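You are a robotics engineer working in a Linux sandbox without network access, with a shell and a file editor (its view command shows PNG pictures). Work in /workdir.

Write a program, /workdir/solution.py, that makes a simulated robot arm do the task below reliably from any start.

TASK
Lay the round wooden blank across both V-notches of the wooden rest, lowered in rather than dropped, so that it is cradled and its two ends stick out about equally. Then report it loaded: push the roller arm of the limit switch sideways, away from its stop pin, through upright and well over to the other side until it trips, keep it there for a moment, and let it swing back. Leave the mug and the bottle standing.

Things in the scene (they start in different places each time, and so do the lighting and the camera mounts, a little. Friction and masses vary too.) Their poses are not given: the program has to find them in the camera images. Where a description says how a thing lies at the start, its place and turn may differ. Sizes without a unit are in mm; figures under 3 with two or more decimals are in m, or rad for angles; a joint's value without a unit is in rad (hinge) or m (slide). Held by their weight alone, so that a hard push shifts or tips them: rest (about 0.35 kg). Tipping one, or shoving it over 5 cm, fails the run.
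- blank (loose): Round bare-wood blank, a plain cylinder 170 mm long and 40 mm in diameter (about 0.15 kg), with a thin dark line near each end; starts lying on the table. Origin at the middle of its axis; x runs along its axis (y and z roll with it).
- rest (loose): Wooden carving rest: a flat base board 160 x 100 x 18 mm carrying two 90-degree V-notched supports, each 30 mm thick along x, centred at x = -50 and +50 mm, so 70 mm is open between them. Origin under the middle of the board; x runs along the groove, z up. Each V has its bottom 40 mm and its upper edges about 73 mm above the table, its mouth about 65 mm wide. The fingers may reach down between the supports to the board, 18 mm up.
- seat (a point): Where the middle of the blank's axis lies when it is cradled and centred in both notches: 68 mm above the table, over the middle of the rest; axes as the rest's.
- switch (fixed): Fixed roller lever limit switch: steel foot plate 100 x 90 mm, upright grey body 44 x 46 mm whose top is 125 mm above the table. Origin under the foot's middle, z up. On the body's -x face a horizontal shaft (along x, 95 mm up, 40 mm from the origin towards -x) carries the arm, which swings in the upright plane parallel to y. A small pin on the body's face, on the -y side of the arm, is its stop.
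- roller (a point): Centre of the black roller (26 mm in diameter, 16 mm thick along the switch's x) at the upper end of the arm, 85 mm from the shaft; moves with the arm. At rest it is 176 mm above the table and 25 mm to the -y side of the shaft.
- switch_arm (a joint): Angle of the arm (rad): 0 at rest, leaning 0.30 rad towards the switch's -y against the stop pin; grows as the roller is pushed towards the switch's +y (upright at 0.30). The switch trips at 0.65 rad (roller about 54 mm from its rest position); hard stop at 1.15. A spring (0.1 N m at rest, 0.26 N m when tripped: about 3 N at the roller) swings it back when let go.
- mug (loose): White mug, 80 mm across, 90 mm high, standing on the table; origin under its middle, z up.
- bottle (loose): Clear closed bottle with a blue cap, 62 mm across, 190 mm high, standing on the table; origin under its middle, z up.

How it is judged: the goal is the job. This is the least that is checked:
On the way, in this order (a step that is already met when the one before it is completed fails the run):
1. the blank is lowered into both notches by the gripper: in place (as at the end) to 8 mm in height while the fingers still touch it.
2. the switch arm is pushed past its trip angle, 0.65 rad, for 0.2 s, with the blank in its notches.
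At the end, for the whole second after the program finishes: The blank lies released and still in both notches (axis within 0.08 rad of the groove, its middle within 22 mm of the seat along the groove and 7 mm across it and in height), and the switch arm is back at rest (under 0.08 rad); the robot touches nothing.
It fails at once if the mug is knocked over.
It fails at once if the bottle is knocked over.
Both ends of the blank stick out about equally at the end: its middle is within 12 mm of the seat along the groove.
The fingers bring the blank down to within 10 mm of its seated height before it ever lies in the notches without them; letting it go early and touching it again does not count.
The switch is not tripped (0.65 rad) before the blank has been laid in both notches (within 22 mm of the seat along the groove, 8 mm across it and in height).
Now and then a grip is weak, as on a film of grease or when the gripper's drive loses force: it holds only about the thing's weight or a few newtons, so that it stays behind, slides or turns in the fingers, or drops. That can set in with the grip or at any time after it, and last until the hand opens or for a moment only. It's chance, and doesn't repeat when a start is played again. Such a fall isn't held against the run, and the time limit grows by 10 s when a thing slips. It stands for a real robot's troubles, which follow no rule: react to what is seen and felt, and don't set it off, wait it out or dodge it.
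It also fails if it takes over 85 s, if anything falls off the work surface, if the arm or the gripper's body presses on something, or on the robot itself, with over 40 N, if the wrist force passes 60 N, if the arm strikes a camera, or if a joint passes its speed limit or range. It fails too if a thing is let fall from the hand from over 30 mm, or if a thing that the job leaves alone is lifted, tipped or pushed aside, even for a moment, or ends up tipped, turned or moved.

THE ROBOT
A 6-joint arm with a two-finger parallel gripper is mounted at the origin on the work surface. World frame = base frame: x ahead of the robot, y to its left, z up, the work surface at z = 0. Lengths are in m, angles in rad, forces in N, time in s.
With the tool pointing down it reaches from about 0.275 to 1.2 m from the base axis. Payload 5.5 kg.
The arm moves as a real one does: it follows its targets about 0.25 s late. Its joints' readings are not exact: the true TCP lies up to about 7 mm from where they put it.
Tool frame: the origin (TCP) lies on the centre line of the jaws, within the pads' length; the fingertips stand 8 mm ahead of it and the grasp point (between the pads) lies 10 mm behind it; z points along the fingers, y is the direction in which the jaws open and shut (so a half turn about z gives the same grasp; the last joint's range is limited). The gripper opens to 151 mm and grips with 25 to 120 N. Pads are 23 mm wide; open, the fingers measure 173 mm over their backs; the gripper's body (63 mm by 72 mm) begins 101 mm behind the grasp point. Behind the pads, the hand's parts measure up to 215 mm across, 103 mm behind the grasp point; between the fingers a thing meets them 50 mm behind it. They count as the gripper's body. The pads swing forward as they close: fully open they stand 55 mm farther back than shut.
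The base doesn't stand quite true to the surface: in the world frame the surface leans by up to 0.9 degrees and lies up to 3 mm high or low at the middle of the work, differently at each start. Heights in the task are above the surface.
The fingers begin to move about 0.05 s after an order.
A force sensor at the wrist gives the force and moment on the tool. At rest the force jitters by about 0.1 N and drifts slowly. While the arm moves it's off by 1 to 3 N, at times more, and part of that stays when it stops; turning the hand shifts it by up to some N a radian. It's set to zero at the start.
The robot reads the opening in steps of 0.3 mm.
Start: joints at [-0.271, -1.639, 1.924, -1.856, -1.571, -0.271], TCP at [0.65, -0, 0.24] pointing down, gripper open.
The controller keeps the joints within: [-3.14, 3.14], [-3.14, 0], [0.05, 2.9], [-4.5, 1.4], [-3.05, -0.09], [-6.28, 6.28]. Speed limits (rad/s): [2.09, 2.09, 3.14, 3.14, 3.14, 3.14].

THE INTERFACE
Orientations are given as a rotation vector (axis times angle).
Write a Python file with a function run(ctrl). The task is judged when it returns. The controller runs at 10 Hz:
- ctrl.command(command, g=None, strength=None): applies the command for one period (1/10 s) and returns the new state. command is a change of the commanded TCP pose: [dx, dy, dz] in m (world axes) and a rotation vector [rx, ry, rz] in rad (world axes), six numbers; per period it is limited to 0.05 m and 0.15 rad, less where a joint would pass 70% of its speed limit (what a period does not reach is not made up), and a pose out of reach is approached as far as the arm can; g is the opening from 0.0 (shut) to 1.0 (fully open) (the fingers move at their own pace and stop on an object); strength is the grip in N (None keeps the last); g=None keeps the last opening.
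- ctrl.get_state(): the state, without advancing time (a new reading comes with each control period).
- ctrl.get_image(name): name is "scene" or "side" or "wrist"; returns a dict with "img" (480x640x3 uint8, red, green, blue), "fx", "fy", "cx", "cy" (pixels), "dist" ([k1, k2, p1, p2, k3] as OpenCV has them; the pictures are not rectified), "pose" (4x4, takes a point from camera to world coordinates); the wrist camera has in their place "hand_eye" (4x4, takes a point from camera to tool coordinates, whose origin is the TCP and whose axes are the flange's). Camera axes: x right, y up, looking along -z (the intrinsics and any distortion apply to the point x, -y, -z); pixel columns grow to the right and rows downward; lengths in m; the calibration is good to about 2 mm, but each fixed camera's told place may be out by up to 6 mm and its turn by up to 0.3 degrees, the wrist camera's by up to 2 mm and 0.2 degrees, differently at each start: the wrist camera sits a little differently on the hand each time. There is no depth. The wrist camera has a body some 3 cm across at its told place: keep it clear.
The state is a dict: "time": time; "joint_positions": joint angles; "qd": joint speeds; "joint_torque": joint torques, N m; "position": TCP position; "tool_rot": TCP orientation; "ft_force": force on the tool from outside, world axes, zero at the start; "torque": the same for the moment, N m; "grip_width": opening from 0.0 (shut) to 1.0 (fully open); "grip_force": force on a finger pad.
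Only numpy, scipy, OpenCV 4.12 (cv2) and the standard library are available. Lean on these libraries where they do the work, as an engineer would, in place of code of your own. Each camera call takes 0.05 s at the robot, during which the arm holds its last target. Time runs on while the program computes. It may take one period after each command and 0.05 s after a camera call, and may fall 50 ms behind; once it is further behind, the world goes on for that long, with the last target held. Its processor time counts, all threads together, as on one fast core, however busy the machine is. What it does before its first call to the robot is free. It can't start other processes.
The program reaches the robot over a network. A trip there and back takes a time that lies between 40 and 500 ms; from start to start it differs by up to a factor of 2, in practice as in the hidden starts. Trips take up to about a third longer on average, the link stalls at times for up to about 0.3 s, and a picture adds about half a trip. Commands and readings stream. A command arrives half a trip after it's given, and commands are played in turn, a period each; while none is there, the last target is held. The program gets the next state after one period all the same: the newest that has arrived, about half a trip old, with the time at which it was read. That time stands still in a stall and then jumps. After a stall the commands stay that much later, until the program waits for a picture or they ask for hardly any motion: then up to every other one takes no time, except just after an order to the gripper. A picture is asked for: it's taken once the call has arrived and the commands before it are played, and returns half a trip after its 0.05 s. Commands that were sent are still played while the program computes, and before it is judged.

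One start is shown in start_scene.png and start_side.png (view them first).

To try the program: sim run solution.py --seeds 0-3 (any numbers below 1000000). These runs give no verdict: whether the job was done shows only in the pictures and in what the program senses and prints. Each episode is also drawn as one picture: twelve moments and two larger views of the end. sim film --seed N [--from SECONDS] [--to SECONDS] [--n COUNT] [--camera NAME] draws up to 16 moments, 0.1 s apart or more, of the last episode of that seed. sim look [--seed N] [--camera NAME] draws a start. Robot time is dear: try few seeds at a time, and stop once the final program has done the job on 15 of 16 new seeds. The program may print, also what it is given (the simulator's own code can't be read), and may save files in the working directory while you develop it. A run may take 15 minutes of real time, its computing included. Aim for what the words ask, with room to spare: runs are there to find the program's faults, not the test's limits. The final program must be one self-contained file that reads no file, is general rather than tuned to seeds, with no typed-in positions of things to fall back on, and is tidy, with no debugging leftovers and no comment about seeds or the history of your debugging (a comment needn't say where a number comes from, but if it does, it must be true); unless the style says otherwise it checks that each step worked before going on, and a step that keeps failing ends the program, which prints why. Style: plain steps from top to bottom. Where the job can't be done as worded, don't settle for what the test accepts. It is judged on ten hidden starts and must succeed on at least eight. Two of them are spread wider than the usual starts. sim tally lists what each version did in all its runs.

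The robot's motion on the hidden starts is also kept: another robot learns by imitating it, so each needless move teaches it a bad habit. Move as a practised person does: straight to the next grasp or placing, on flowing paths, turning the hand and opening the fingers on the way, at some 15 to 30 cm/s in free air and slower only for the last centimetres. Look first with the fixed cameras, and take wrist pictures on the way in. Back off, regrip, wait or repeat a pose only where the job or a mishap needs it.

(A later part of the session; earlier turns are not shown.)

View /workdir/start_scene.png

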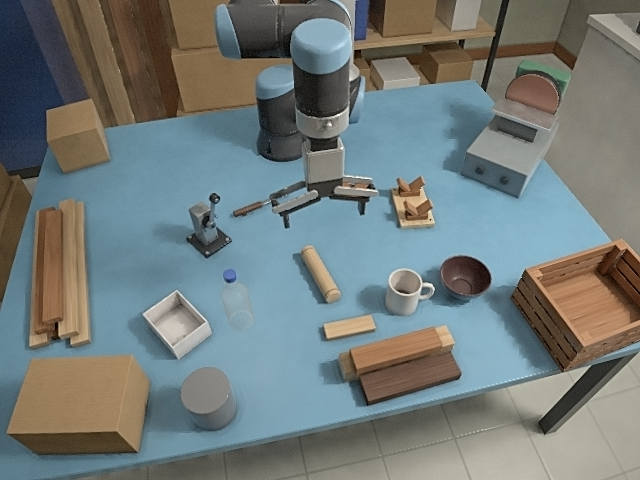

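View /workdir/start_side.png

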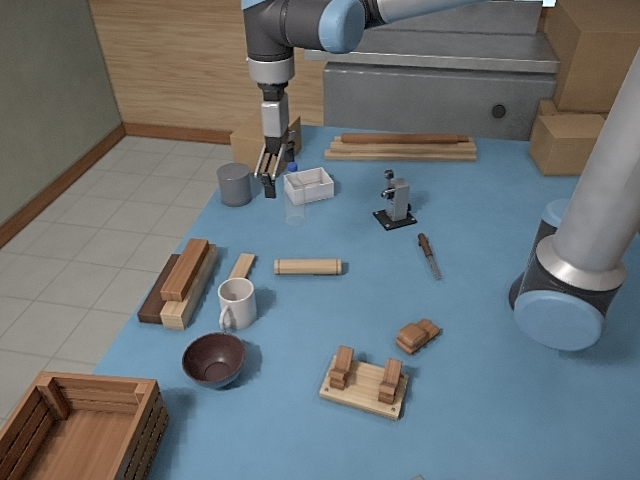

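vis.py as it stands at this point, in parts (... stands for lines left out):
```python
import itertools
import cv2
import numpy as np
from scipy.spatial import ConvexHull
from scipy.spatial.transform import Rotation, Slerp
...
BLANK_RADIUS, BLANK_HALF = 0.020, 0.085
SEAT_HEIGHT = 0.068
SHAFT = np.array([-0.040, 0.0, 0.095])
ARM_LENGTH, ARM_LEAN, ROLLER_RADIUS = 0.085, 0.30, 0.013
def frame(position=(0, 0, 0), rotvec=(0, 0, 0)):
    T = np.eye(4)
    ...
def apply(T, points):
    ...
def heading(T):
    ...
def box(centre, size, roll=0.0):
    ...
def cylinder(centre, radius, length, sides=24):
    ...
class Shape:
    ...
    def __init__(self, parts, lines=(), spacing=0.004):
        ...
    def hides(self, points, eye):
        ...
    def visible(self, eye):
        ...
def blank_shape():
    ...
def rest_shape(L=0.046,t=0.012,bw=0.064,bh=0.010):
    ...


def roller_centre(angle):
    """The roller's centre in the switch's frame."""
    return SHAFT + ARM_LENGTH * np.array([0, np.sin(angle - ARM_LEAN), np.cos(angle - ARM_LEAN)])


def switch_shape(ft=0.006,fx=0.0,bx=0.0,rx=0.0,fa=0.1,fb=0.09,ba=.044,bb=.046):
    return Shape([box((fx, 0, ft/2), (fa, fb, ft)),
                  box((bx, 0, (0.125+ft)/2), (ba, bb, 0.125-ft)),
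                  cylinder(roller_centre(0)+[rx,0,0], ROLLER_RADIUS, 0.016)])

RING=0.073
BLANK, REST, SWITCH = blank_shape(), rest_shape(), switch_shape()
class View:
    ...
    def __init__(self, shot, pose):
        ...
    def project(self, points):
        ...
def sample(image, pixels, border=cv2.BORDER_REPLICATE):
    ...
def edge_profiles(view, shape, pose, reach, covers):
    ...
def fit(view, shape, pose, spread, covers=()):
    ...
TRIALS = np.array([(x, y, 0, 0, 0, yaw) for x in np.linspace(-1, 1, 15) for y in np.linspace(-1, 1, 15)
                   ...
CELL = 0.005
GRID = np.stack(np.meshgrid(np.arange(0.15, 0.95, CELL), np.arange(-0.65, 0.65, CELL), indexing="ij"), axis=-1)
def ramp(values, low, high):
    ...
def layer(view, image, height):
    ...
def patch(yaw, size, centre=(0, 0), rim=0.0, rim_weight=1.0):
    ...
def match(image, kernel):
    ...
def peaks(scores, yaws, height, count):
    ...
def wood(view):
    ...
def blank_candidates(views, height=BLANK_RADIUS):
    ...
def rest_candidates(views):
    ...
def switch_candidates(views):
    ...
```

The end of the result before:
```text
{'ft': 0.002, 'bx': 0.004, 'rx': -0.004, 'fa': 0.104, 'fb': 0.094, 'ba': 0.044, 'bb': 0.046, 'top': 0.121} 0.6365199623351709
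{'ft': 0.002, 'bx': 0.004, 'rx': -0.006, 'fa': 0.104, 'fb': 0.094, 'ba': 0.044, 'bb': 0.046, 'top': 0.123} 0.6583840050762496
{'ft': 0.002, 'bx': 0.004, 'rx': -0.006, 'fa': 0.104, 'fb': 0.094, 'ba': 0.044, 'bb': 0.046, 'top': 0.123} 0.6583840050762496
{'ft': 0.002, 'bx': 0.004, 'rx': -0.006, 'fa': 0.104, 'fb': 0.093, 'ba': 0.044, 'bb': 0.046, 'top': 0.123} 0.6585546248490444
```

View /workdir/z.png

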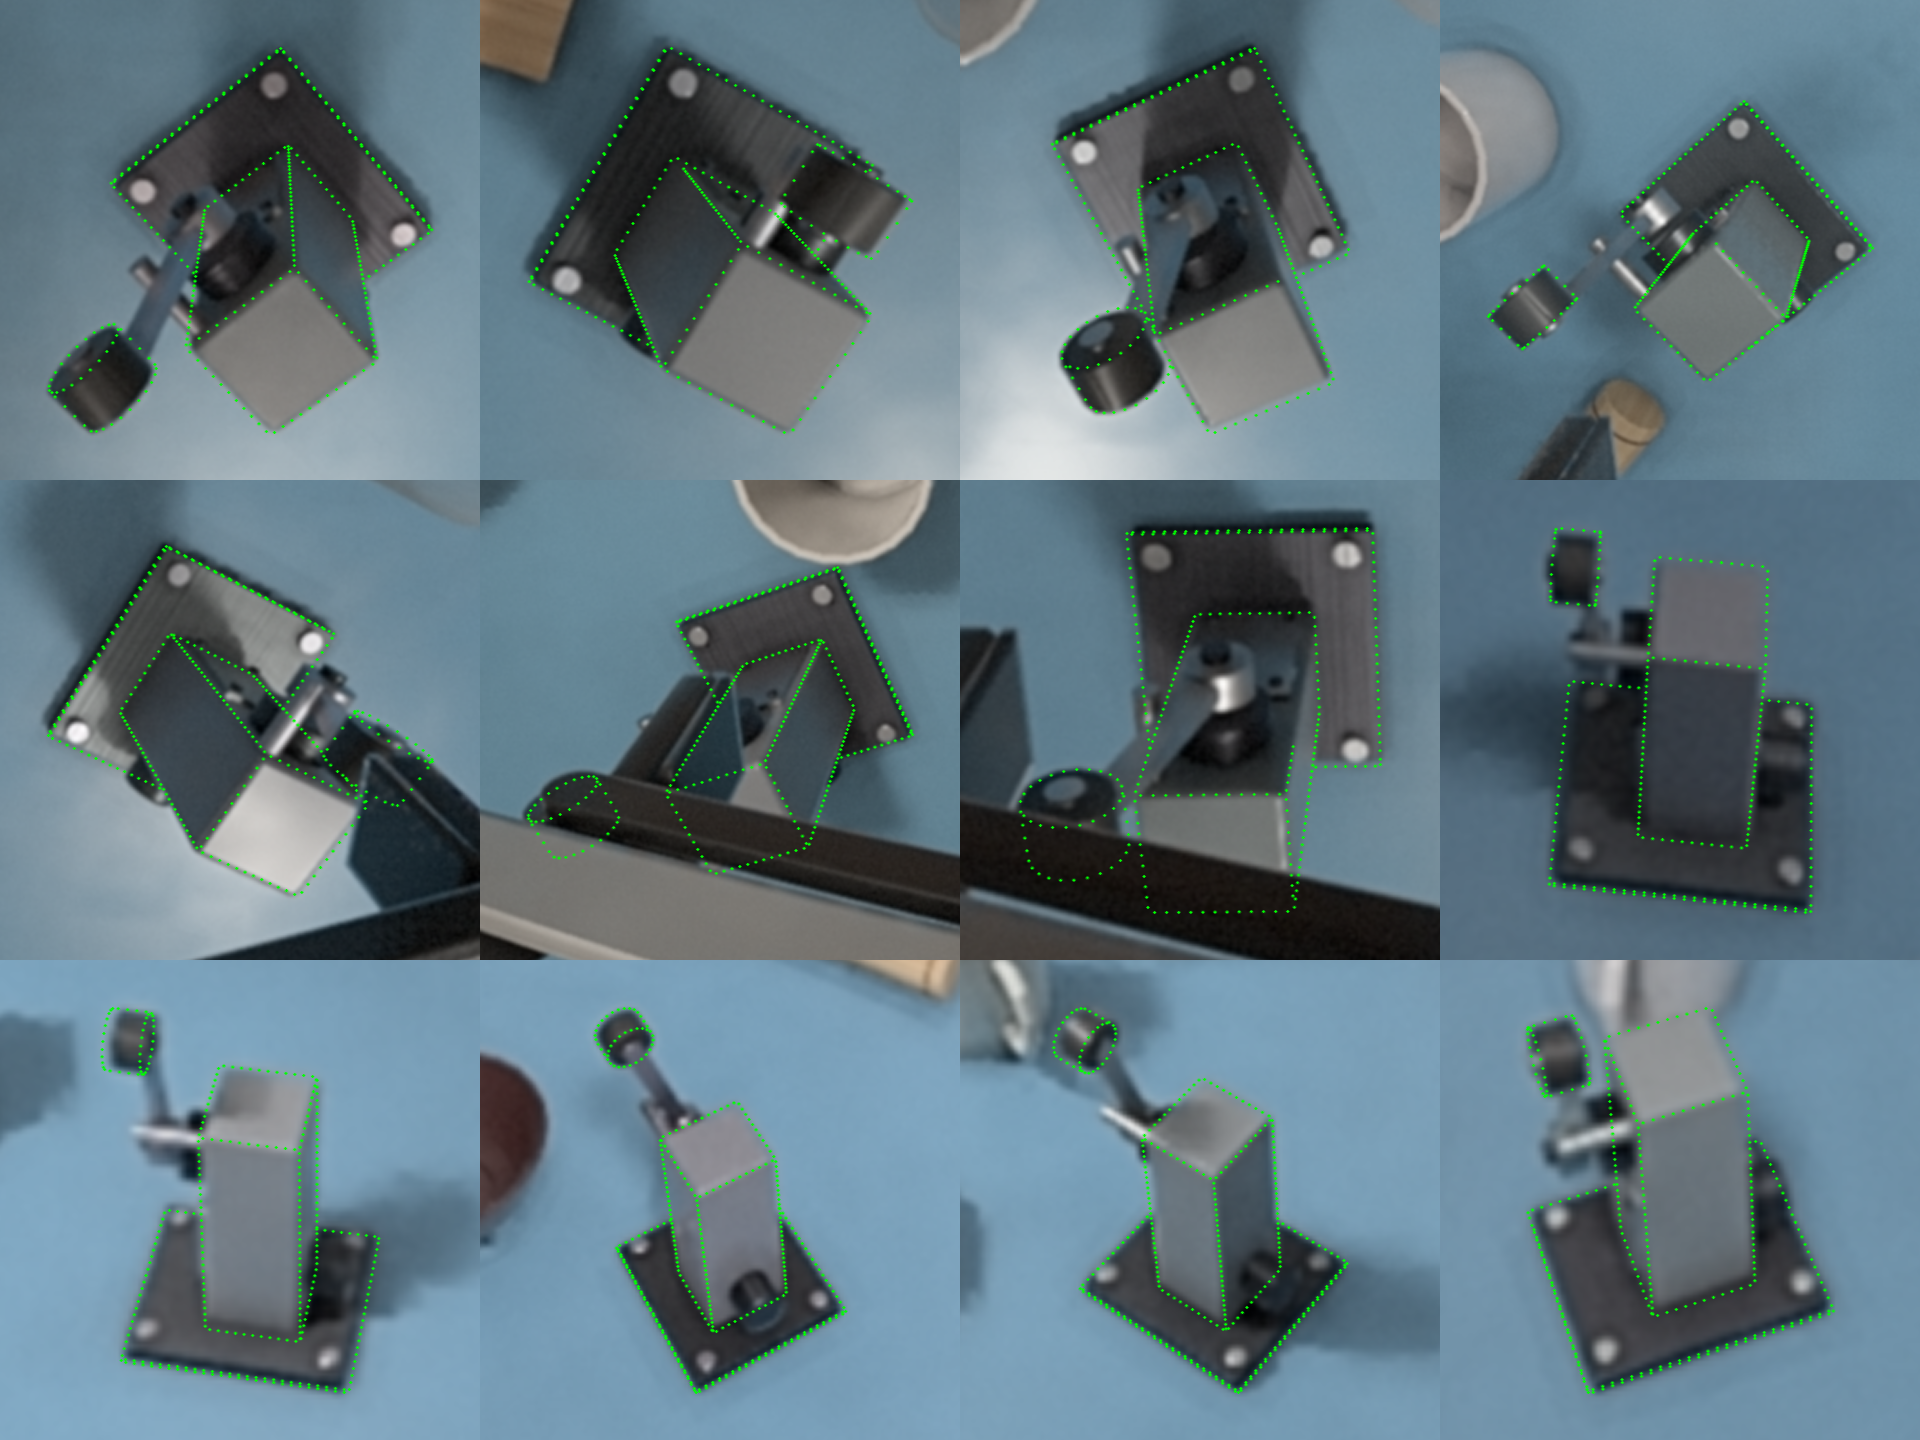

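```bash
cd /workdir; sed -i 's/ft=0.006,fx=0.0,bx=0.0,rx=0.0/ft=0.006,fx=0.0,bx=0.004,rx=-0.006/; s/RING=0.073/RING=0.0733/' vis.py
cat > rec.py <<'E'
import pickle,time
class Rec:
    def __init__(s,c): s.c=c;s.log=[];s.pics=[]
    def get_state(s): return s.c.get_state()
    def command(s,cmd,g=None,strength=None):
        st=s.c.command(cmd,g=g,strength=strength);s.log.append((list(cmd),g,st));return st
    def get_image(s,n):
        a=s.c.get_state();im=s.c.get_image(n);s.pics.append(dict(name=n,shot=im,before=a,after=s.c.get_state(),k=len(s.log)));return im
    def save(s): pickle.dump((s.log,s.pics),open('/workdir/data/r_%d.pkl'%time.time_ns(),'wb'))
E
(cat vis.py rec.py; cat <<'E'
def run(c):
    ctrl=Rec(c)
    try: go(ctrl)
    finally: ctrl.save()
def go(ctrl):
    s=ctrl.get_state();P=[s['position'].copy(),0.0]
    V=[View(x,x['pose']) for x in map(ctrl.get_image,('scene','side'))]
    def find(f,sh):
        T=f(V)[0][0];F=[fit(v,sh,T,(.015,.015,0,0,0,.15))[0] for v in V];T=F[0].copy();T[:3,3]=(F[0][:3,3]+F[1][:3,3])/2;return T
    B,Rs,S=find(blank_candidates,BLANK),find(rest_candidates,REST),find(switch_candidates,SWITCH)
    fold=lambda a:(a+np.pi/2)%np.pi-np.pi/2
    def mv(p,yaw,n,g=None):
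        d=np.array(p)-P[0];dy=yaw-P[1];u=np.linspace(0,1,n+1);u=np.diff(u*u*(3-2*u))
        for k in u: ctrl.command([*(d*k),0,0,dy*k],g=g,strength=40)
        P[0]=np.array(p);P[1]=yaw
    def wait(n,g=None):
        for _ in range(n): ctrl.command([0]*6,g=g)
    def look():
        x=ctrl.get_image('wrist');s=ctrl.get_state();return View(x,frame(s['position'],s['tool_rot'])@x['hand_eye'])
    sp=(.02,.02,.01,0,0,.06)
    mv([*B[:2,3],.12],fold(heading(B)),14,.42);look();wait(6);B,sh=fit(look(),BLANK,B,sp);print(B[:3,3],sh)
    mv(B[:3,3],fold(heading(B)),10);wait(3);ctrl.get_image('scene');look();wait(10,0);look()
    mv([*B[:2,3],.15],fold(heading(B)),10);mv([*Rs[:2,3],.15],fold(heading(Rs)),14);wait(6)
    Rs,sh=fit(look(),REST,Rs,sp,[(BLANK,frame(P[0],(0,0,P[1])))]);print(Rs[:3,3],sh)
    mv(Rs[:3,3]+[0,0,.078],fold(heading(Rs)),8);wait(4);f0=ctrl.get_state()['ft_force'][2]
    for _ in range(40):
        mv(P[0]-[0,0,.0005],P[1],1)
        if ctrl.get_state()['ft_force'][2]-f0>3:break
    wait(5);print(P[0]);look();wait(8,.45);look()
    r=apply(S,roller_centre(0)+[-.006,-.035,0]);y=fold(heading(S))
    mv([*P[0][:2],.23],P[1],10);mv([*r[:2],.23],y,16,0);wait(6);S,sh=fit(look(),SWITCH,S,sp);print(S[:3,3],sh)
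    y=fold(heading(S));mv(apply(S,roller_centre(0)+[-.006,-.035,-.004]),y,8);wait(3);look();ctrl.get_image('scene');ctrl.get_image('side')
    mv(apply(S,roller_centre(0.85)+[-.006,-.024,-.002]),y,14);wait(4);look();ctrl.get_image('scene')
    mv(apply(S,roller_centre(0)+[-.006,-.035,-.004]),y,10);mv(P[0]+[0,0,.05],y,6);wait(3);look()
E
) > probe2.py; sim run probe2.py --seeds 0; mv data/r_* data/probe0.pkl
cat > show.py <<'E'
import sys,pickle,numpy as np,cv2
log,pics=pickle.load(open(sys.argv[1],'rb'))
np.set_printoptions(precision=1,suppress=True,linewidth=200)
p=np.array(pics[0]['before']['position'])
a,b=(int(sys.argv[2]),int(sys.argv[3])) if len(sys.argv)>2 else (0,0)
for k,(c,g,s) in enumerate(log):
    for x in pics:
        if x['k']==k and a<=k<b: print('   pic',x['name'],'%.2f'%x['after']['time'],(x['after']['position']-p)*1e3)
    p=p+c[:3]
    if a<=k<b: print(k,'%.2f'%s['time'],p*1e3,(s['position']-p)*1e3,s['ft_force'],'w%.1f f%.1f'%(s['grip_width']*151,s['grip_force']))
im=[x['shot']['img'][...,::-1] for x in pics[2:]]
while len(im)%4: im.append(im[0]*0)
cv2.imwrite('z.png',np.vstack([np.hstack(im[i:i+4]) for i in range(0,len(im),4)]))
E
python3 show.py data/probe0.pkl 0 300
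```

View /workdir/z.png

```text
seed 0: ran (27.1 s, 0.42 s of it while the program computed)
  peaks (forces smoothed over 0.04 s; joint_speed as a share of its limit): {'wrist_N': 12.21, 'joint_speed': 0.48}
  printed:
    [ 0.46349641 -0.17376411  0.02783268] 0.9060402684563759
    [ 0.60396557 -0.06994883  0.00728527] 0.5745614035087719
    [ 0.60396557 -0.06994883  0.07628527]
    [0.52478299 0.18496302 0.00144716] 0.48363636363636364
seed 0 drawn, picture: /workdir/pics/film_25_0.png
1 run
   pic scene 0.22 [0. 0. 0.]
   pic side 0.56 [0. 0. 0.]
0 1.05 [647.2  -2.5 238.2] [2.9 2.5 1.7] [-0.1 -0.1 -0.1] w150.9 f0.0
1 1.16 [639.2  -9.3 233.4] [10.8  9.3  6.6] [-0.  -0.1 -0.1] w150.9 f0.0
2 1.27 [627.  -19.9 225.8] [22.8 19.7 14.1] [0.2 0.2 0.1] w143.9 f0.0
3 1.38 [611.4 -33.4 216.2] [36.8 31.7 22.7] [ 0.3  1.2 -0.4] w129.6 f0.0
4 1.47 [593.2 -49.1 205. ] [51.3 44.1 31.6] [0.9 0.7 0.1] w114.5 f0.0
5 1.57 [573.3 -66.3 192.8] [63.7 54.6 39.2] [-0.2  0.9  0.3] w95.0 f0.0
6 1.65 [552.5 -84.2 180. ] [75.6 64.7 46.6] [1.2 1.6 1. ] w79.3 f0.0
7 1.76 [ 531.8 -102.1  167.2] [82.  69.7 50.5] [ 0.2  1.5 -1.2] w64.0 f0.0
8 1.87 [ 511.9 -119.3  155. ] [84.5 71.5 52.1] [1.2 0.3 0.1] w63.4 f0.0
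9 1.96 [ 493.7 -135.   143.8] [86.5 72.9 53.3] [ 1.8 -0.9 -0.2] w63.4 f0.0
10 2.07 [ 478.1 -148.5  134.2] [81.5 68.2 50.2] [ 0.5 -0.8 -0.7] w63.4 f0.0
11 2.17 [ 465.9 -159.1  126.6] [74.1 61.7 45.6] [-0.7  0.1 -0.9] w63.4 f0.0
12 2.27 [ 457.9 -166.   121.7] [62.9 52.  38.7] [-0.4  0.8  0.8] w63.4 f0.0
13 2.35 [ 455.1 -168.4  120. ] [50.6 41.6 31.1] [ 0.  -0.2 -1.2] w63.4 f0.0
   pic wrist 2.71 [7.8 6.2 4.8]
14 2.81 [ 455.1 -168.4  120. ] [3.8 3.  2.3] [ 0.  -0.4 -0.6] w63.4 f0.0
15 2.92 [ 455.1 -168.4  120. ] [1.7 1.4 1. ] [ 0.7 -0.2 -0.4] w63.4 f0.0
16 3.02 [ 455.1 -168.4  120. ] [0.8 0.7 0.5] [ 0.1 -0.6  0.1] w63.4 f0.0
17 3.11 [ 455.1 -168.4  120. ] [0.4 0.3 0.3] [ 0.9  0.4 -0.3] w63.4 f0.0
18 3.22 [ 455.1 -168.4  120. ] [0.2 0.2 0.1] [ 0.7 -0.2 -0.2] w63.4 f0.0
19 3.32 [ 455.1 -168.4  120. ] [0.1 0.1 0.1] [ 0.7 -0.2 -0.2] w63.4 f0.0
   pic wrist 3.65 [ 0.  0. -0.]
20 3.75 [ 455.3 -168.6  117.4] [-0.2  0.1  2.6] [ 0.6  0.  -0.3] w63.4 f0.0
21 3.84 [ 455.9 -169.   110.4] [-0.9  0.6  9.6] [ 0.5 -0.1 -0.2] w63.4 f0.0
22 3.95 [ 456.9 -169.6  100.1] [-1.8  1.1 19.7] [ 0.4  0.2 -0.1] w63.4 f0.0
23 4.04 [ 458.  -170.3   87.6] [-2.7  1.8 31.1] [0.3 0.2 0.7] w63.4 f0.0
24 4.14 [ 459.3 -171.1   73.9] [-3.6  2.3 41.3] [ 0.3 -0.9  0.1] w63.4 f0.0
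25 4.24 [ 460.5 -171.9   60.3] [-4.3  2.7 49. ] [ 0.6 -0.6  1. ] w63.4 f0.0
26 4.35 [ 461.7 -172.6   47.7] [-4.5  2.8 52.2] [ 0.1 -0.8 -0.8] w63.4 f0.0
27 4.45 [ 462.6 -173.2   37.4] [-4.4  2.7 51.8] [ 0.8  0.4 -0.7] w63.4 f0.0
28 4.55 [ 463.3 -173.6   30.4] [-3.9  2.4 46.9] [ 1.   0.9 -0.8] w63.4 f0.0
29 4.65 [ 463.5 -173.8   27.8] [-3.   1.9 37.2] [ 0.6 -0.3 -0.6] w63.4 f0.0
30 4.74 [ 463.5 -173.8   27.8] [-2.1  1.3 26.4] [ 0.4 -0.9 -0.1] w63.4 f0.0
31 4.85 [ 463.5 -173.8   27.8] [-1.3  0.8 15.5] [ 0.4 -0.9 -1. ] w63.4 f0.0
32 4.93 [ 463.5 -173.8   27.8] [-0.8  0.5  9.4] [ 0.8  0.7 -0.6] w63.4 f0.0
   pic scene 5.30 [-0.1  0.   0.7]
   pic wrist 5.60 [-0.   0.   0.1]
33 5.70 [ 463.5 -173.8   27.8] [0. 0. 0.] [-0.1 -0.2  0. ] w63.4 f0.0
34 5.80 [ 463.5 -173.8   27.8] [ 0. -0.  0.] [ 0.  -0.2 -0. ] w63.4 f0.0
35 5.90 [ 463.5 -173.8   27.8] [0. 0. 0.] [ 0.1 -0.3 -0.1] w57.0 f0.0
36 5.96 [ 463.5 -173.8   27.8] [0. 0. 0.] [ 0.  -0.2 -0.2] w47.8 f0.0
37 6.10 [ 463.5 -173.8   27.8] [ 0.4 -0.3  0.4] [-1.3  1.   8.2] w37.4 f40.0
38 6.19 [ 463.5 -173.8   27.8] [ 0.4 -0.3  0.5] [-1.3  0.9  7.9] w37.4 f40.0
39 6.29 [ 463.5 -173.8   27.8] [ 0.4 -0.3  0.4] [-1.4  0.8  8.1] w37.4 f40.0
40 6.40 [ 463.5 -173.8   27.8] [ 0.4 -0.3  0.5] [-1.4  0.9  8. ] w37.4 f40.0
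41 6.49 [ 463.5 -173.8   27.8] [ 0.4 -0.3  0.4] [-1.3  0.9  8. ] w37.4 f40.0
42 6.60 [ 463.5 -173.8   27.8] [ 0.4 -0.3  0.4] [-1.3  0.9  8.1] w37.4 f40.0
   pic wrist 6.93 [ 0.4 -0.3  0.4]
43 7.02 [ 463.5 -173.8   31.3] [ 0.4 -0.3 -3. ] [ 0.  -0.1  5.1] w37.4 f40.6
44 7.12 [ 463.5 -173.8   40.5] [  0.4  -0.3 -12.3] [ 0.1 -0.3  5. ] w37.4 f40.6
45 7.23 [ 463.5 -173.8   54.2] [  0.2  -0.2 -25.9] [ 0.3  0.2 -1.9] w37.4 f40.9
46 7.32 [ 463.5 -173.8   70.8] [ -0.1   0.1 -41.7] [ 0.4  0.  -2.9] w37.4 f41.0
47 7.43 [ 463.5 -173.8   88.9] [ -0.2   0.2 -55.2] [ 0.1  0.2 -3.2] w37.4 f41.0
48 7.52 [ 463.5 -173.8  107. ] [ -0.2   0.2 -66.7] [ 0.5  0.2 -3. ] w37.4 f41.0
49 7.62 [ 463.5 -173.8  123.6] [ -0.   0. -71.] [-0.2  0.2 -3.9] w37.4 f41.0
50 7.72 [ 463.5 -173.8  137.3] [  0.2  -0.1 -70.3] [-0.6  0.8 -3.5] w37.4 f41.0
51 7.83 [ 463.5 -173.8  146.6] [  0.4  -0.3 -63.4] [ 0.5  0.6 -2.8] w37.4 f41.0
52 7.93 [ 463.5 -173.8  150. ] [  0.5  -0.4 -48.8] [-0.   1.8 -1.2] w37.4 f41.0
53 8.02 [ 465.4 -172.2  150. ] [ -1.4  -2.  -35.7] [-0.2 -0.8 -2.1] w37.4 f41.0
54 8.13 [ 470.9 -167.7  150. ] [ -6.9  -6.5 -20.1] [-0.3 -0.5 -1.5] w37.4 f41.0
55 8.22 [ 479.2 -160.8  150. ] [-15.2 -13.3 -11.4] [-0.5  0.2 -0.6] w37.4 f41.0
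56 8.33 [ 489.9 -151.9  150. ] [-25.2 -21.2  -5.4] [-0.2 -1.7 -0.9] w37.4 f41.0
57 8.43 [ 502.3 -141.6  150. ] [-35.2 -29.3  -2.7] [-1.2 -1.2 -1.8] w37.4 f41.0
58 8.53 [ 515.8 -130.4  150. ] [-43.8 -36.4  -1.3] [-0.4  0.3 -2.7] w37.4 f41.0
59 8.63 [ 530.  -118.7  150. ] [-50.6 -42.1  -0.7] [-0.2 -2.3 -3.2] w37.4 f41.0
60 8.72 [ 544.1 -106.9  150. ] [-56.9 -47.4  -0.3] [ 0.  -0.9 -0.5] w37.4 f41.0
61 8.80 [557.7 -95.7 150. ] [-61.3 -51.2  -0.2] [ 0.5  0.2 -2.8] w37.4 f41.0
62 8.92 [570.1 -85.4 150. ] [-59.5 -49.9  -0. ] [-0.8 -0.1 -0.9] w37.4 f41.0
63 9.03 [580.8 -76.6 150. ] [-56.6 -47.6   0.1] [-0.4 -0.7 -0.7] w37.4 f41.0
64 9.13 [589.1 -69.7 150. ] [-50.8 -42.9   0.1] [ 0.4 -0.7 -1. ] w37.4 f41.0
65 9.21 [594.6 -65.2 150. ] [-46.5 -39.3   0.1] [-1.3 -1.5 -3.6] w37.4 f41.0
66 9.34 [596.5 -63.6 150. ] [-32.1 -27.3   0.1] [ 1.   0.7 -2.2] w37.4 f41.0
67 9.43 [596.5 -63.6 150. ] [-22.3 -19.1   0.1] [-0.   1.3 -0.9] w37.4 f41.0
68 9.53 [596.5 -63.6 150. ] [-13.6 -11.6  -0. ] [ 0.8  0.6 -2.6] w37.4 f41.0
69 9.64 [596.5 -63.6 150. ] [-7. -6.  0.] [ 1.5 -0.8 -1.5] w37.4 f41.0
70 9.73 [596.5 -63.6 150. ] [-3.8 -3.2 -0.1] [ 0.2  0.1 -2.3] w37.4 f41.0
71 9.83 [596.5 -63.6 150. ] [-1.9 -1.5 -0.2] [ 0.   0.3 -1.7] w37.4 f41.0
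72 9.92 [596.5 -63.6 150. ] [-1.1 -0.8 -0.2] [-0.3  0.2 -1.9] w37.4 f41.0
   pic wrist 10.28 [-0.2  0.  -0.2]
73 10.38 [596.8 -63.8 147.2] [-0.5  0.3  2.6] [-0.5 -0.1 -1.8] w37.4 f41.0
74 10.48 [597.7 -64.6 139.9] [-1.3  1.1  9.9] [-0.3 -0.1 -1.8] w37.4 f41.0
75 10.59 [598.9 -65.6 129.5] [-2.4  2.  20.1] [-0.3  0.1 -1.4] w37.4 f41.0
76 10.68 [600.2 -66.8 117.6] [-3.7  3.1 30.9] [ 0.1 -0.1 -0.7] w37.4 f41.0
77 10.78 [601.6 -67.9 105.8] [-4.6  4.  40. ] [-1.1 -0.4 -0.8] w37.4 f41.0
78 10.86 [602.8 -69.   95.4] [-5.2  4.5 45.7] [-0.9 -0.2 -1.4] w37.4 f41.0
79 10.98 [603.6 -69.7  88.1] [-4.8  4.2 42.7] [ 0.  -0.2 -1.8] w37.4 f41.0
80 11.08 [604.  -69.9  85.3] [-4.   3.5 35.2] [-0.5 -0.5 -3. ] w37.4 f41.0
81 11.18 [604.  -69.9  85.3] [-2.8  2.4 24.7] [-1.1  0.6 -3.2] w37.4 f41.0
82 11.28 [604.  -69.9  85.3] [-1.9  1.6 16.1] [-1.2  0.1 -1.9] w37.4 f41.0
83 11.38 [604.  -69.9  85.3] [-1.1  0.9  8.2] [-0.6 -0.2 -2.6] w37.4 f41.0
84 11.47 [604.  -69.9  85.3] [-0.8  0.6  4.5] [-0.3 -0.1 -3.4] w37.4 f41.0
85 11.57 [604.  -69.9  84.8] [-0.5  0.3  2.6] [-0.4  0.4 -2.3] w37.4 f41.0
86 11.68 [604.  -69.9  84.3] [-0.3  0.2  1.8] [-0.2  0.  -1.7] w37.4 f41.0
87 11.78 [604.  -69.9  83.8] [-0.2  0.1  1.8] [ 0.1  0.  -2. ] w37.4 f41.0
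88 11.88 [604.  -69.9  83.3] [-0.2  0.1  1.9] [-0.3  0.  -2.2] w37.4 f41.0
89 11.98 [604.  -69.9  82.8] [-0.1  0.1  2. ] [ 0.2  0.2 -2. ] w37.4 f41.0
90 12.07 [604.  -69.9  82.3] [-0.1  0.1  2.1] [ 0.1 -0.  -2.2] w37.4 f41.0
91 12.16 [604.  -69.9  81.8] [-0.1  0.1  2.2] [ 0.   0.3 -2.3] w37.4 f41.0
92 12.28 [604.  -69.9  81.3] [-0.1  0.1  2.1] [-0.2  0.3 -2.2] w37.4 f41.0
93 12.37 [604.  -69.9  80.8] [-0.1  0.1  2.2] [-0.2  0.5 -2.1] w37.4 f41.0
94 12.47 [604.  -69.9  80.3] [-0.2  0.1  2.1] [-0.5  0.5 -1.8] w37.4 f41.0
95 12.58 [604.  -69.9  79.8] [-0.2  0.1  2.1] [-0.1  0.5 -2. ] w37.4 f41.0
96 12.68 [604.  -69.9  79.3] [-0.1  0.1  2.1] [-0.2  0.2 -2.1] w37.4 f41.0
97 12.78 [604.  -69.9  78.8] [-0.1  0.1  2.1] [-0.2  0.5 -1.9] w37.4 f41.0
98 12.87 [604.  -69.9  78.3] [-0.1  0.1  2.2] [-0.1  0.3 -1.9] w37.4 f41.0
99 12.98 [604.  -69.9  77.8] [-0.1  0.1  2.1] [-0.   0.  -1.7] w37.4 f41.0
100 13.06 [604.  -69.9  77.3] [-0.1  0.1  2.2] [ 0.1  0.2 -1.8] w37.4 f41.0
101 13.17 [604.  -69.9  76.8] [-0.2  0.1  2.2] [-0.1  0.3 -1.7] w37.4 f41.0
102 13.28 [604.  -69.9  76.3] [-0.1  0.1  2.1] [-2.3  2.3  3.8] w37.4 f41.3
103 13.38 [604.  -69.9  76.3] [0.1 0.2 1.9] [-2.1  2.7  5.3] w37.4 f41.7
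104 13.48 [604.  -69.9  76.3] [0.2 0.1 1.5] [-2.   3.4  5.5] w37.4 f42.2
105 13.58 [604.  -69.9  76.3] [0.2 0.2 1. ] [-1.5  3.4  5.6] w37.4 f42.7
106 13.68 [604.  -69.9  76.3] [0.2 0.2 0.7] [-1.4  3.3  5.5] w37.4 f43.0
107 13.79 [604.  -69.9  76.3] [0.3 0.2 0.5] [-1.4  3.1  5.5] w37.4 f43.3
   pic wrist 14.16 [0.3 0.2 0.3]
108 14.26 [604.  -69.9  76.3] [0.3 0.2 0.3] [-1.5  3.4  5.6] w37.4 f43.4
109 14.36 [604.  -69.9  76.3] [0.3 0.2 0.3] [-1.6  3.4  5.6] w37.4 f43.4
110 14.42 [604.  -69.9  76.3] [0.1 0.1 0.1] [-0.4  0.1 -0. ] w42.5 f0.0
111 14.55 [604.  -69.9  76.3] [0. 0. 0.] [-0.4 -0.   0.2] w63.7 f0.0
112 14.64 [604.  -69.9  76.3] [0. 0. 0.] [-0.4 -0.2 -0.1] w67.9 f0.0
113 14.75 [604.  -69.9  76.3] [ 0. -0.  0.] [-0.4 -0.1  0. ] w67.9 f0.0
114 14.86 [604.  -69.9  76.3] [-0.  0.  0.] [-0.4 -0.1  0. ] w67.9 f0.0
115 14.96 [604.  -69.9  76.3] [0. 0. 0.] [-0.4  0.   0. ] w67.9 f0.0
   pic wrist 15.27 [ 0.  0. -0.]
116 15.40 [604.  -69.9  80.6] [ 0.   0.  -4.3] [-0.4 -0.1 -0. ] w67.9 f0.0
117 15.49 [604.  -69.9  92.3] [  0.   0. -16.] [-0.4 -0.1 -0.1] w67.9 f0.0
118 15.58 [604.  -69.9 109.5] [ -0.1   0.  -32.9] [-0.3 -0.4 -0.4] w67.9 f0.0
119 15.68 [604.  -69.9 130.4] [ -0.1   0.1 -52. ] [ 0.7  0.  -1.1] w67.9 f0.0
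120 15.79 [604.  -69.9 153.1] [ -0.2   0.1 -68. ] [ 0.5  0.5 -1.6] w67.9 f0.0
121 15.89 [604.  -69.9 175.9] [ -0.    0.  -79.6] [ 0.3  0.3 -1.6] w67.9 f0.0
122 16.00 [604.  -69.9 196.8] [  0.3  -0.1 -83.5] [-0.6  0.2  0.2] w67.9 f0.0
123 16.09 [604.  -69.9 214. ] [  0.6  -0.2 -83.4] [ 0.6  0.8 -0.5] w67.9 f0.0
124 16.18 [604.  -69.9 225.7] [  0.8  -0.3 -77.8] [-0.4 -0.  -0.1] w67.9 f0.0
125 16.29 [604.  -69.9 230. ] [  1.   -0.4 -58. ] [ 0.5 -1.3  0. ] w67.9 f0.0
126 16.39 [603.9 -67.2 230. ] [  1.1  -3.2 -39.3] [-1.5 -1.4  0.5] w67.9 f0.0
127 16.49 [603.6 -59.3 230. ] [  1.3 -11.  -23.5] [-0.2  0.5  0.6] w67.9 f0.0
128 16.59 [603.2 -47.1 230. ] [  1.5 -23.  -12.4] [-0.9 -0.2  0.1] w60.3 f0.0
129 16.67 [602.6 -31.2 230. ] [  1.9 -38.1  -7.3] [-0.5  0.2  0.7] w48.3 f0.0
130 16.78 [602.  -12.4 230. ] [  2.2 -53.   -3.1] [-0.5 -0.5 -0.1] w29.6 f0.0
131 16.88 [601.2   8.5 230. ] [  2.6 -66.9  -1.5] [ 1.  -1.2  0.4] w13.7 f0.0
132 16.95 [600.4  30.9 230. ] [  3.1 -82.6  -0.9] [-0.2 -1.8 -0.6] w2.8 f0.0
133 17.09 [599.6  54.  230. ] [  3.5 -86.3  -0.3] [ 0.4 -1.1  1. ] w0.0 f0.0
134 17.18 [598.8  77.2 230. ] [  3.8 -93.7  -0.1] [-1.1  0.5 -0.2] w0.0 f0.0
135 17.28 [598.   99.6 230. ] [  4.1 -96.7  -0.1] [-0.7  0.   0. ] w0.0 f0.0
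136 17.40 [597.3 120.5 230. ] [  4.1 -92.9  -0. ] [-1.  -0.  -0.8] w0.0 f0.0
137 17.48 [596.6 139.3 230. ] [  4.2 -93.5   0. ] [ 1.4  0.9 -1.8] w0.0 f0.0
138 17.59 [596.1 155.2 230. ] [  4.  -86.1   0. ] [-0.5  1.1 -1.2] w0.0 f0.0
139 17.69 [595.7 167.4 230. ] [  3.6 -77.5   0. ] [-1.7  0.7 -0.2] w0.0 f0.0
140 17.79 [595.4 175.3 230. ] [  3.2 -65.2   0. ] [ 0.2 -0.8  0.6] w0.0 f0.0
141 17.89 [595.3 178.  230. ] [  2.5 -49.4   0. ] [ 1.2  2.5 -0.3] w-0.0 f0.0
142 17.99 [595.3 178.  230. ] [  1.8 -33.1   0.1] [-0.8  1.5 -0.6] w-0.0 f0.0
143 18.09 [595.3 178.  230. ] [  1.2 -20.1   0. ] [-0.7  0.2  0.4] w-0.0 f0.0
144 18.19 [595.3 178.  230. ] [  0.6 -10.9   0. ] [-1.  -1.1 -1. ] w-0.0 f0.0
145 18.29 [595.3 178.  230. ] [ 0.3 -5.4  0. ] [ 1.  -0.2  0. ] w0.0 f0.0
146 18.38 [595.3 178.  230. ] [ 0.2 -3.   0. ] [0.5 0.  0.6] w0.0 f0.0
147 18.48 [595.3 178.  230. ] [ 0.1 -1.3  0. ] [ 0.4 -0.6 -0.2] w0.0 f0.0
   pic wrist 18.84 [ 0.  -0.1  0. ]
148 18.94 [595.5 178.  227.6] [-0.2 -0.   2.4] [ 0.4 -0.5  0. ] w0.0 f0.0
149 19.03 [596.  177.9 221.2] [-0.7  0.1  8.8] [ 0.3 -0.5 -0.2] w-0.0 f0.0
150 19.13 [596.8 177.8 212.2] [-1.5  0.2 17.7] [ 0.3 -0.5  0.2] w0.0 f0.0
151 19.24 [597.7 177.7 201.8] [-2.2  0.3 26.6] [-0.4  0.   0.5] w0.0 f0.0
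152 19.33 [598.6 177.6 191.5] [-2.7  0.4 33.8] [-0.5 -0.7 -0.5] w0.0 f0.0
153 19.43 [599.4 177.5 182.5] [-3.   0.4 37.8] [ 0.2  0.  -0.1] w0.0 f0.0
154 19.54 [599.9 177.4 176.1] [-2.8  0.4 35.1] [ 0.4 -0.3  0.6] w-0.0 f0.0
155 19.62 [600.1 177.4 173.7] [-2.4  0.4 30.8] [ 0.6  0.3 -0.2] w-0.0 f0.0
156 19.73 [600.1 177.4 173.7] [-1.6  0.2 21. ] [-0.5 -0.1 -0.1] w0.0 f0.0
157 19.83 [600.1 177.4 173.7] [-1.   0.2 12.5] [-0.4 -0.7 -1.3] w0.0 f0.0
158 19.94 [600.1 177.4 173.7] [-0.6  0.1  6.4] [-0.1 -0.5 -0.5] w-0.0 f0.0
   pic wrist 20.32 [-0.   0.   0.4]
   pic scene 20.60 [ 0.  -0.   0.1]
   pic side 20.92 [-0.  0. -0.]
159 21.01 [599.1 176.8 173.6] [1.  0.7 0.1] [ 0.4 -0.2 -0.1] w0.0 f0.0
160 21.12 [596.3 175.1 173.3] [3.8 2.3 0.4] [ 0.4 -0.1 -0.2] w0.0 f0.0
161 21.20 [592.  172.4 172.9] [8.1 5.  0.8] [ 0.5 -0.1  0.1] w0.0 f0.0
162 21.29 [586.5 169.  172.3] [13.1  8.1  1.3] [ 0.6  0.4 -0.2] w-0.0 f0.0
163 21.39 [580.1 165.1 171.7] [18.2 11.2  1.8] [0.4 0.3 0.1] w-0.0 f0.0
164 21.51 [573.1 160.8 171. ] [22.3 13.7  2.2] [ 0.3  0.6 -0.7] w-0.0 f0.0
165 21.61 [565.8 156.2 170.3] [25.8 15.9  2.6] [3.  2.1 2.1] w-0.0 f1.4
166 21.72 [558.5 151.7 169.6] [28.  17.   3.2] [2.7 1.4 2.6] w-0.0 f1.4
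167 21.82 [551.5 147.4 168.9] [29.2 17.7  3.3] [3.9 1.9 2.6] w-0.0 f1.4
168 21.91 [545.2 143.5 168.2] [29.7 18.   3.4] [2.9 1.1 3.8] w-0.0 f1.4
169 22.01 [539.7 140.1 167.7] [28.5 17.2  3.3] [2.9 2.  2.8] w-0.0 f1.4
170 22.12 [535.4 137.4 167.3] [25.3 15.2  3. ] [3.3 0.5 2.3] w-0.0 f1.4
171 22.15 [532.6 135.7 167. ] [25.8 15.5  3.1] [3.1 1.  1.8] w-0.0 f1.4
172 22.15 [531.6 135.1 166.9] [26.8 16.1  3.2] [3.1 1.  1.8] w-0.0 f1.4
173 22.42 [531.6 135.1 166.9] [11.   6.5  1.4] [ 5.   2.1 -2.8] w-0.0 f2.1
174 22.50 [531.6 135.1 166.9] [8.1 4.8 1.1] [ 5.2  2.4 -1.9] w-0.0 f2.1
175 22.57 [531.6 135.1 166.9] [6.3 3.7 0.9] [ 5.3  2.8 -1.8] w-0.0 f2.2
176 22.71 [531.6 135.1 166.9] [3.5 2.  0.6] [ 6.   2.7 -1.9] w-0.0 f2.2
   pic wrist 23.07 [0.8 0.4 0.4]
   pic scene 23.38 [0.6 0.3 0.3]
177 23.49 [533.5 136.3 167.1] [-1.4 -0.9  0.1] [ 6.   3.2 -1.7] w-0.0 f2.2
178 23.57 [538.7 139.5 167.6] [-6.6 -4.2 -0.4] [ 5.9  3.  -1.7] w-0.0 f2.2
179 23.69 [546.4 144.2 168.4] [-14.1  -8.8  -1.1] [ 4.2  2.5 -0.4] w-0.0 f2.1
180 23.79 [555.7 150.  169.3] [-22.3 -13.9  -1.8] [0.9 2.1 6.1] w-0.0 f2.4
181 23.88 [565.8 156.2 170.3] [-30.  -18.8  -2.4] [0.6 0.9 6.7] w-0.0 f2.3
182 23.98 [576.  162.5 171.3] [-35.5 -22.3  -2.8] [1.5 0.3 5.6] w-0.0 f2.2
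183 24.06 [585.3 168.3 172.2] [-39.7 -24.9  -3.2] [1.1 1.4 4.1] w-0.0 f2.0
184 24.06 [593.  173.  172.9] [-47.4 -29.7  -4. ] [1.1 1.4 4.1] w-0.0 f2.0
185 24.06 [598.2 176.2 173.5] [-52.6 -32.9  -4.5] [1.1 1.4 4.1] w-0.0 f2.0
186 24.39 [600.1 177.4 173.7] [-30.3 -18.8  -2.8] [ 1.4  1.2 -1.4] w-0.0 f0.8
187 24.48 [600.1 177.4 177.4] [-27.  -16.7  -6.3] [ 0.4  0.2 -1.7] w-0.0 f0.8
188 24.58 [600.1 177.4 186.6] [-22.4 -13.9 -15.2] [ 1.   0.7 -0.5] w-0.0 f0.7
189 24.68 [600.1 177.4 198.7] [-16.9 -10.5 -26.6] [ 0.2  0.9 -0.7] w-0.0 f0.5
190 24.80 [600.1 177.4 210.7] [ -9.4  -5.9 -37.8] [ 0.2  0.6 -0.6] w-0.0 f0.4
191 24.88 [600.1 177.4 219.9] [ -6.   -3.8 -46.7] [ 0.1  0.4 -0.2] w-0.0 f0.0
192 24.98 [600.1 177.4 223.7] [ -3.   -1.9 -48.8] [ 0.2 -0.6 -0.7] w-0.0 f0.0
193 25.09 [600.1 177.4 223.7] [ -1.4  -0.9 -44.1] [ 0.6  0.3 -1.5] w-0.0 f0.0
194 25.15 [600.1 177.4 223.7] [ -0.9  -0.5 -40. ] [-0.1 -0.7 -0.7] w0.0 f0.0
195 25.30 [600.1 177.4 223.7] [ -0.1  -0.2 -25.9] [-0.  -0.7  0.1] w-0.0 f0.0
```

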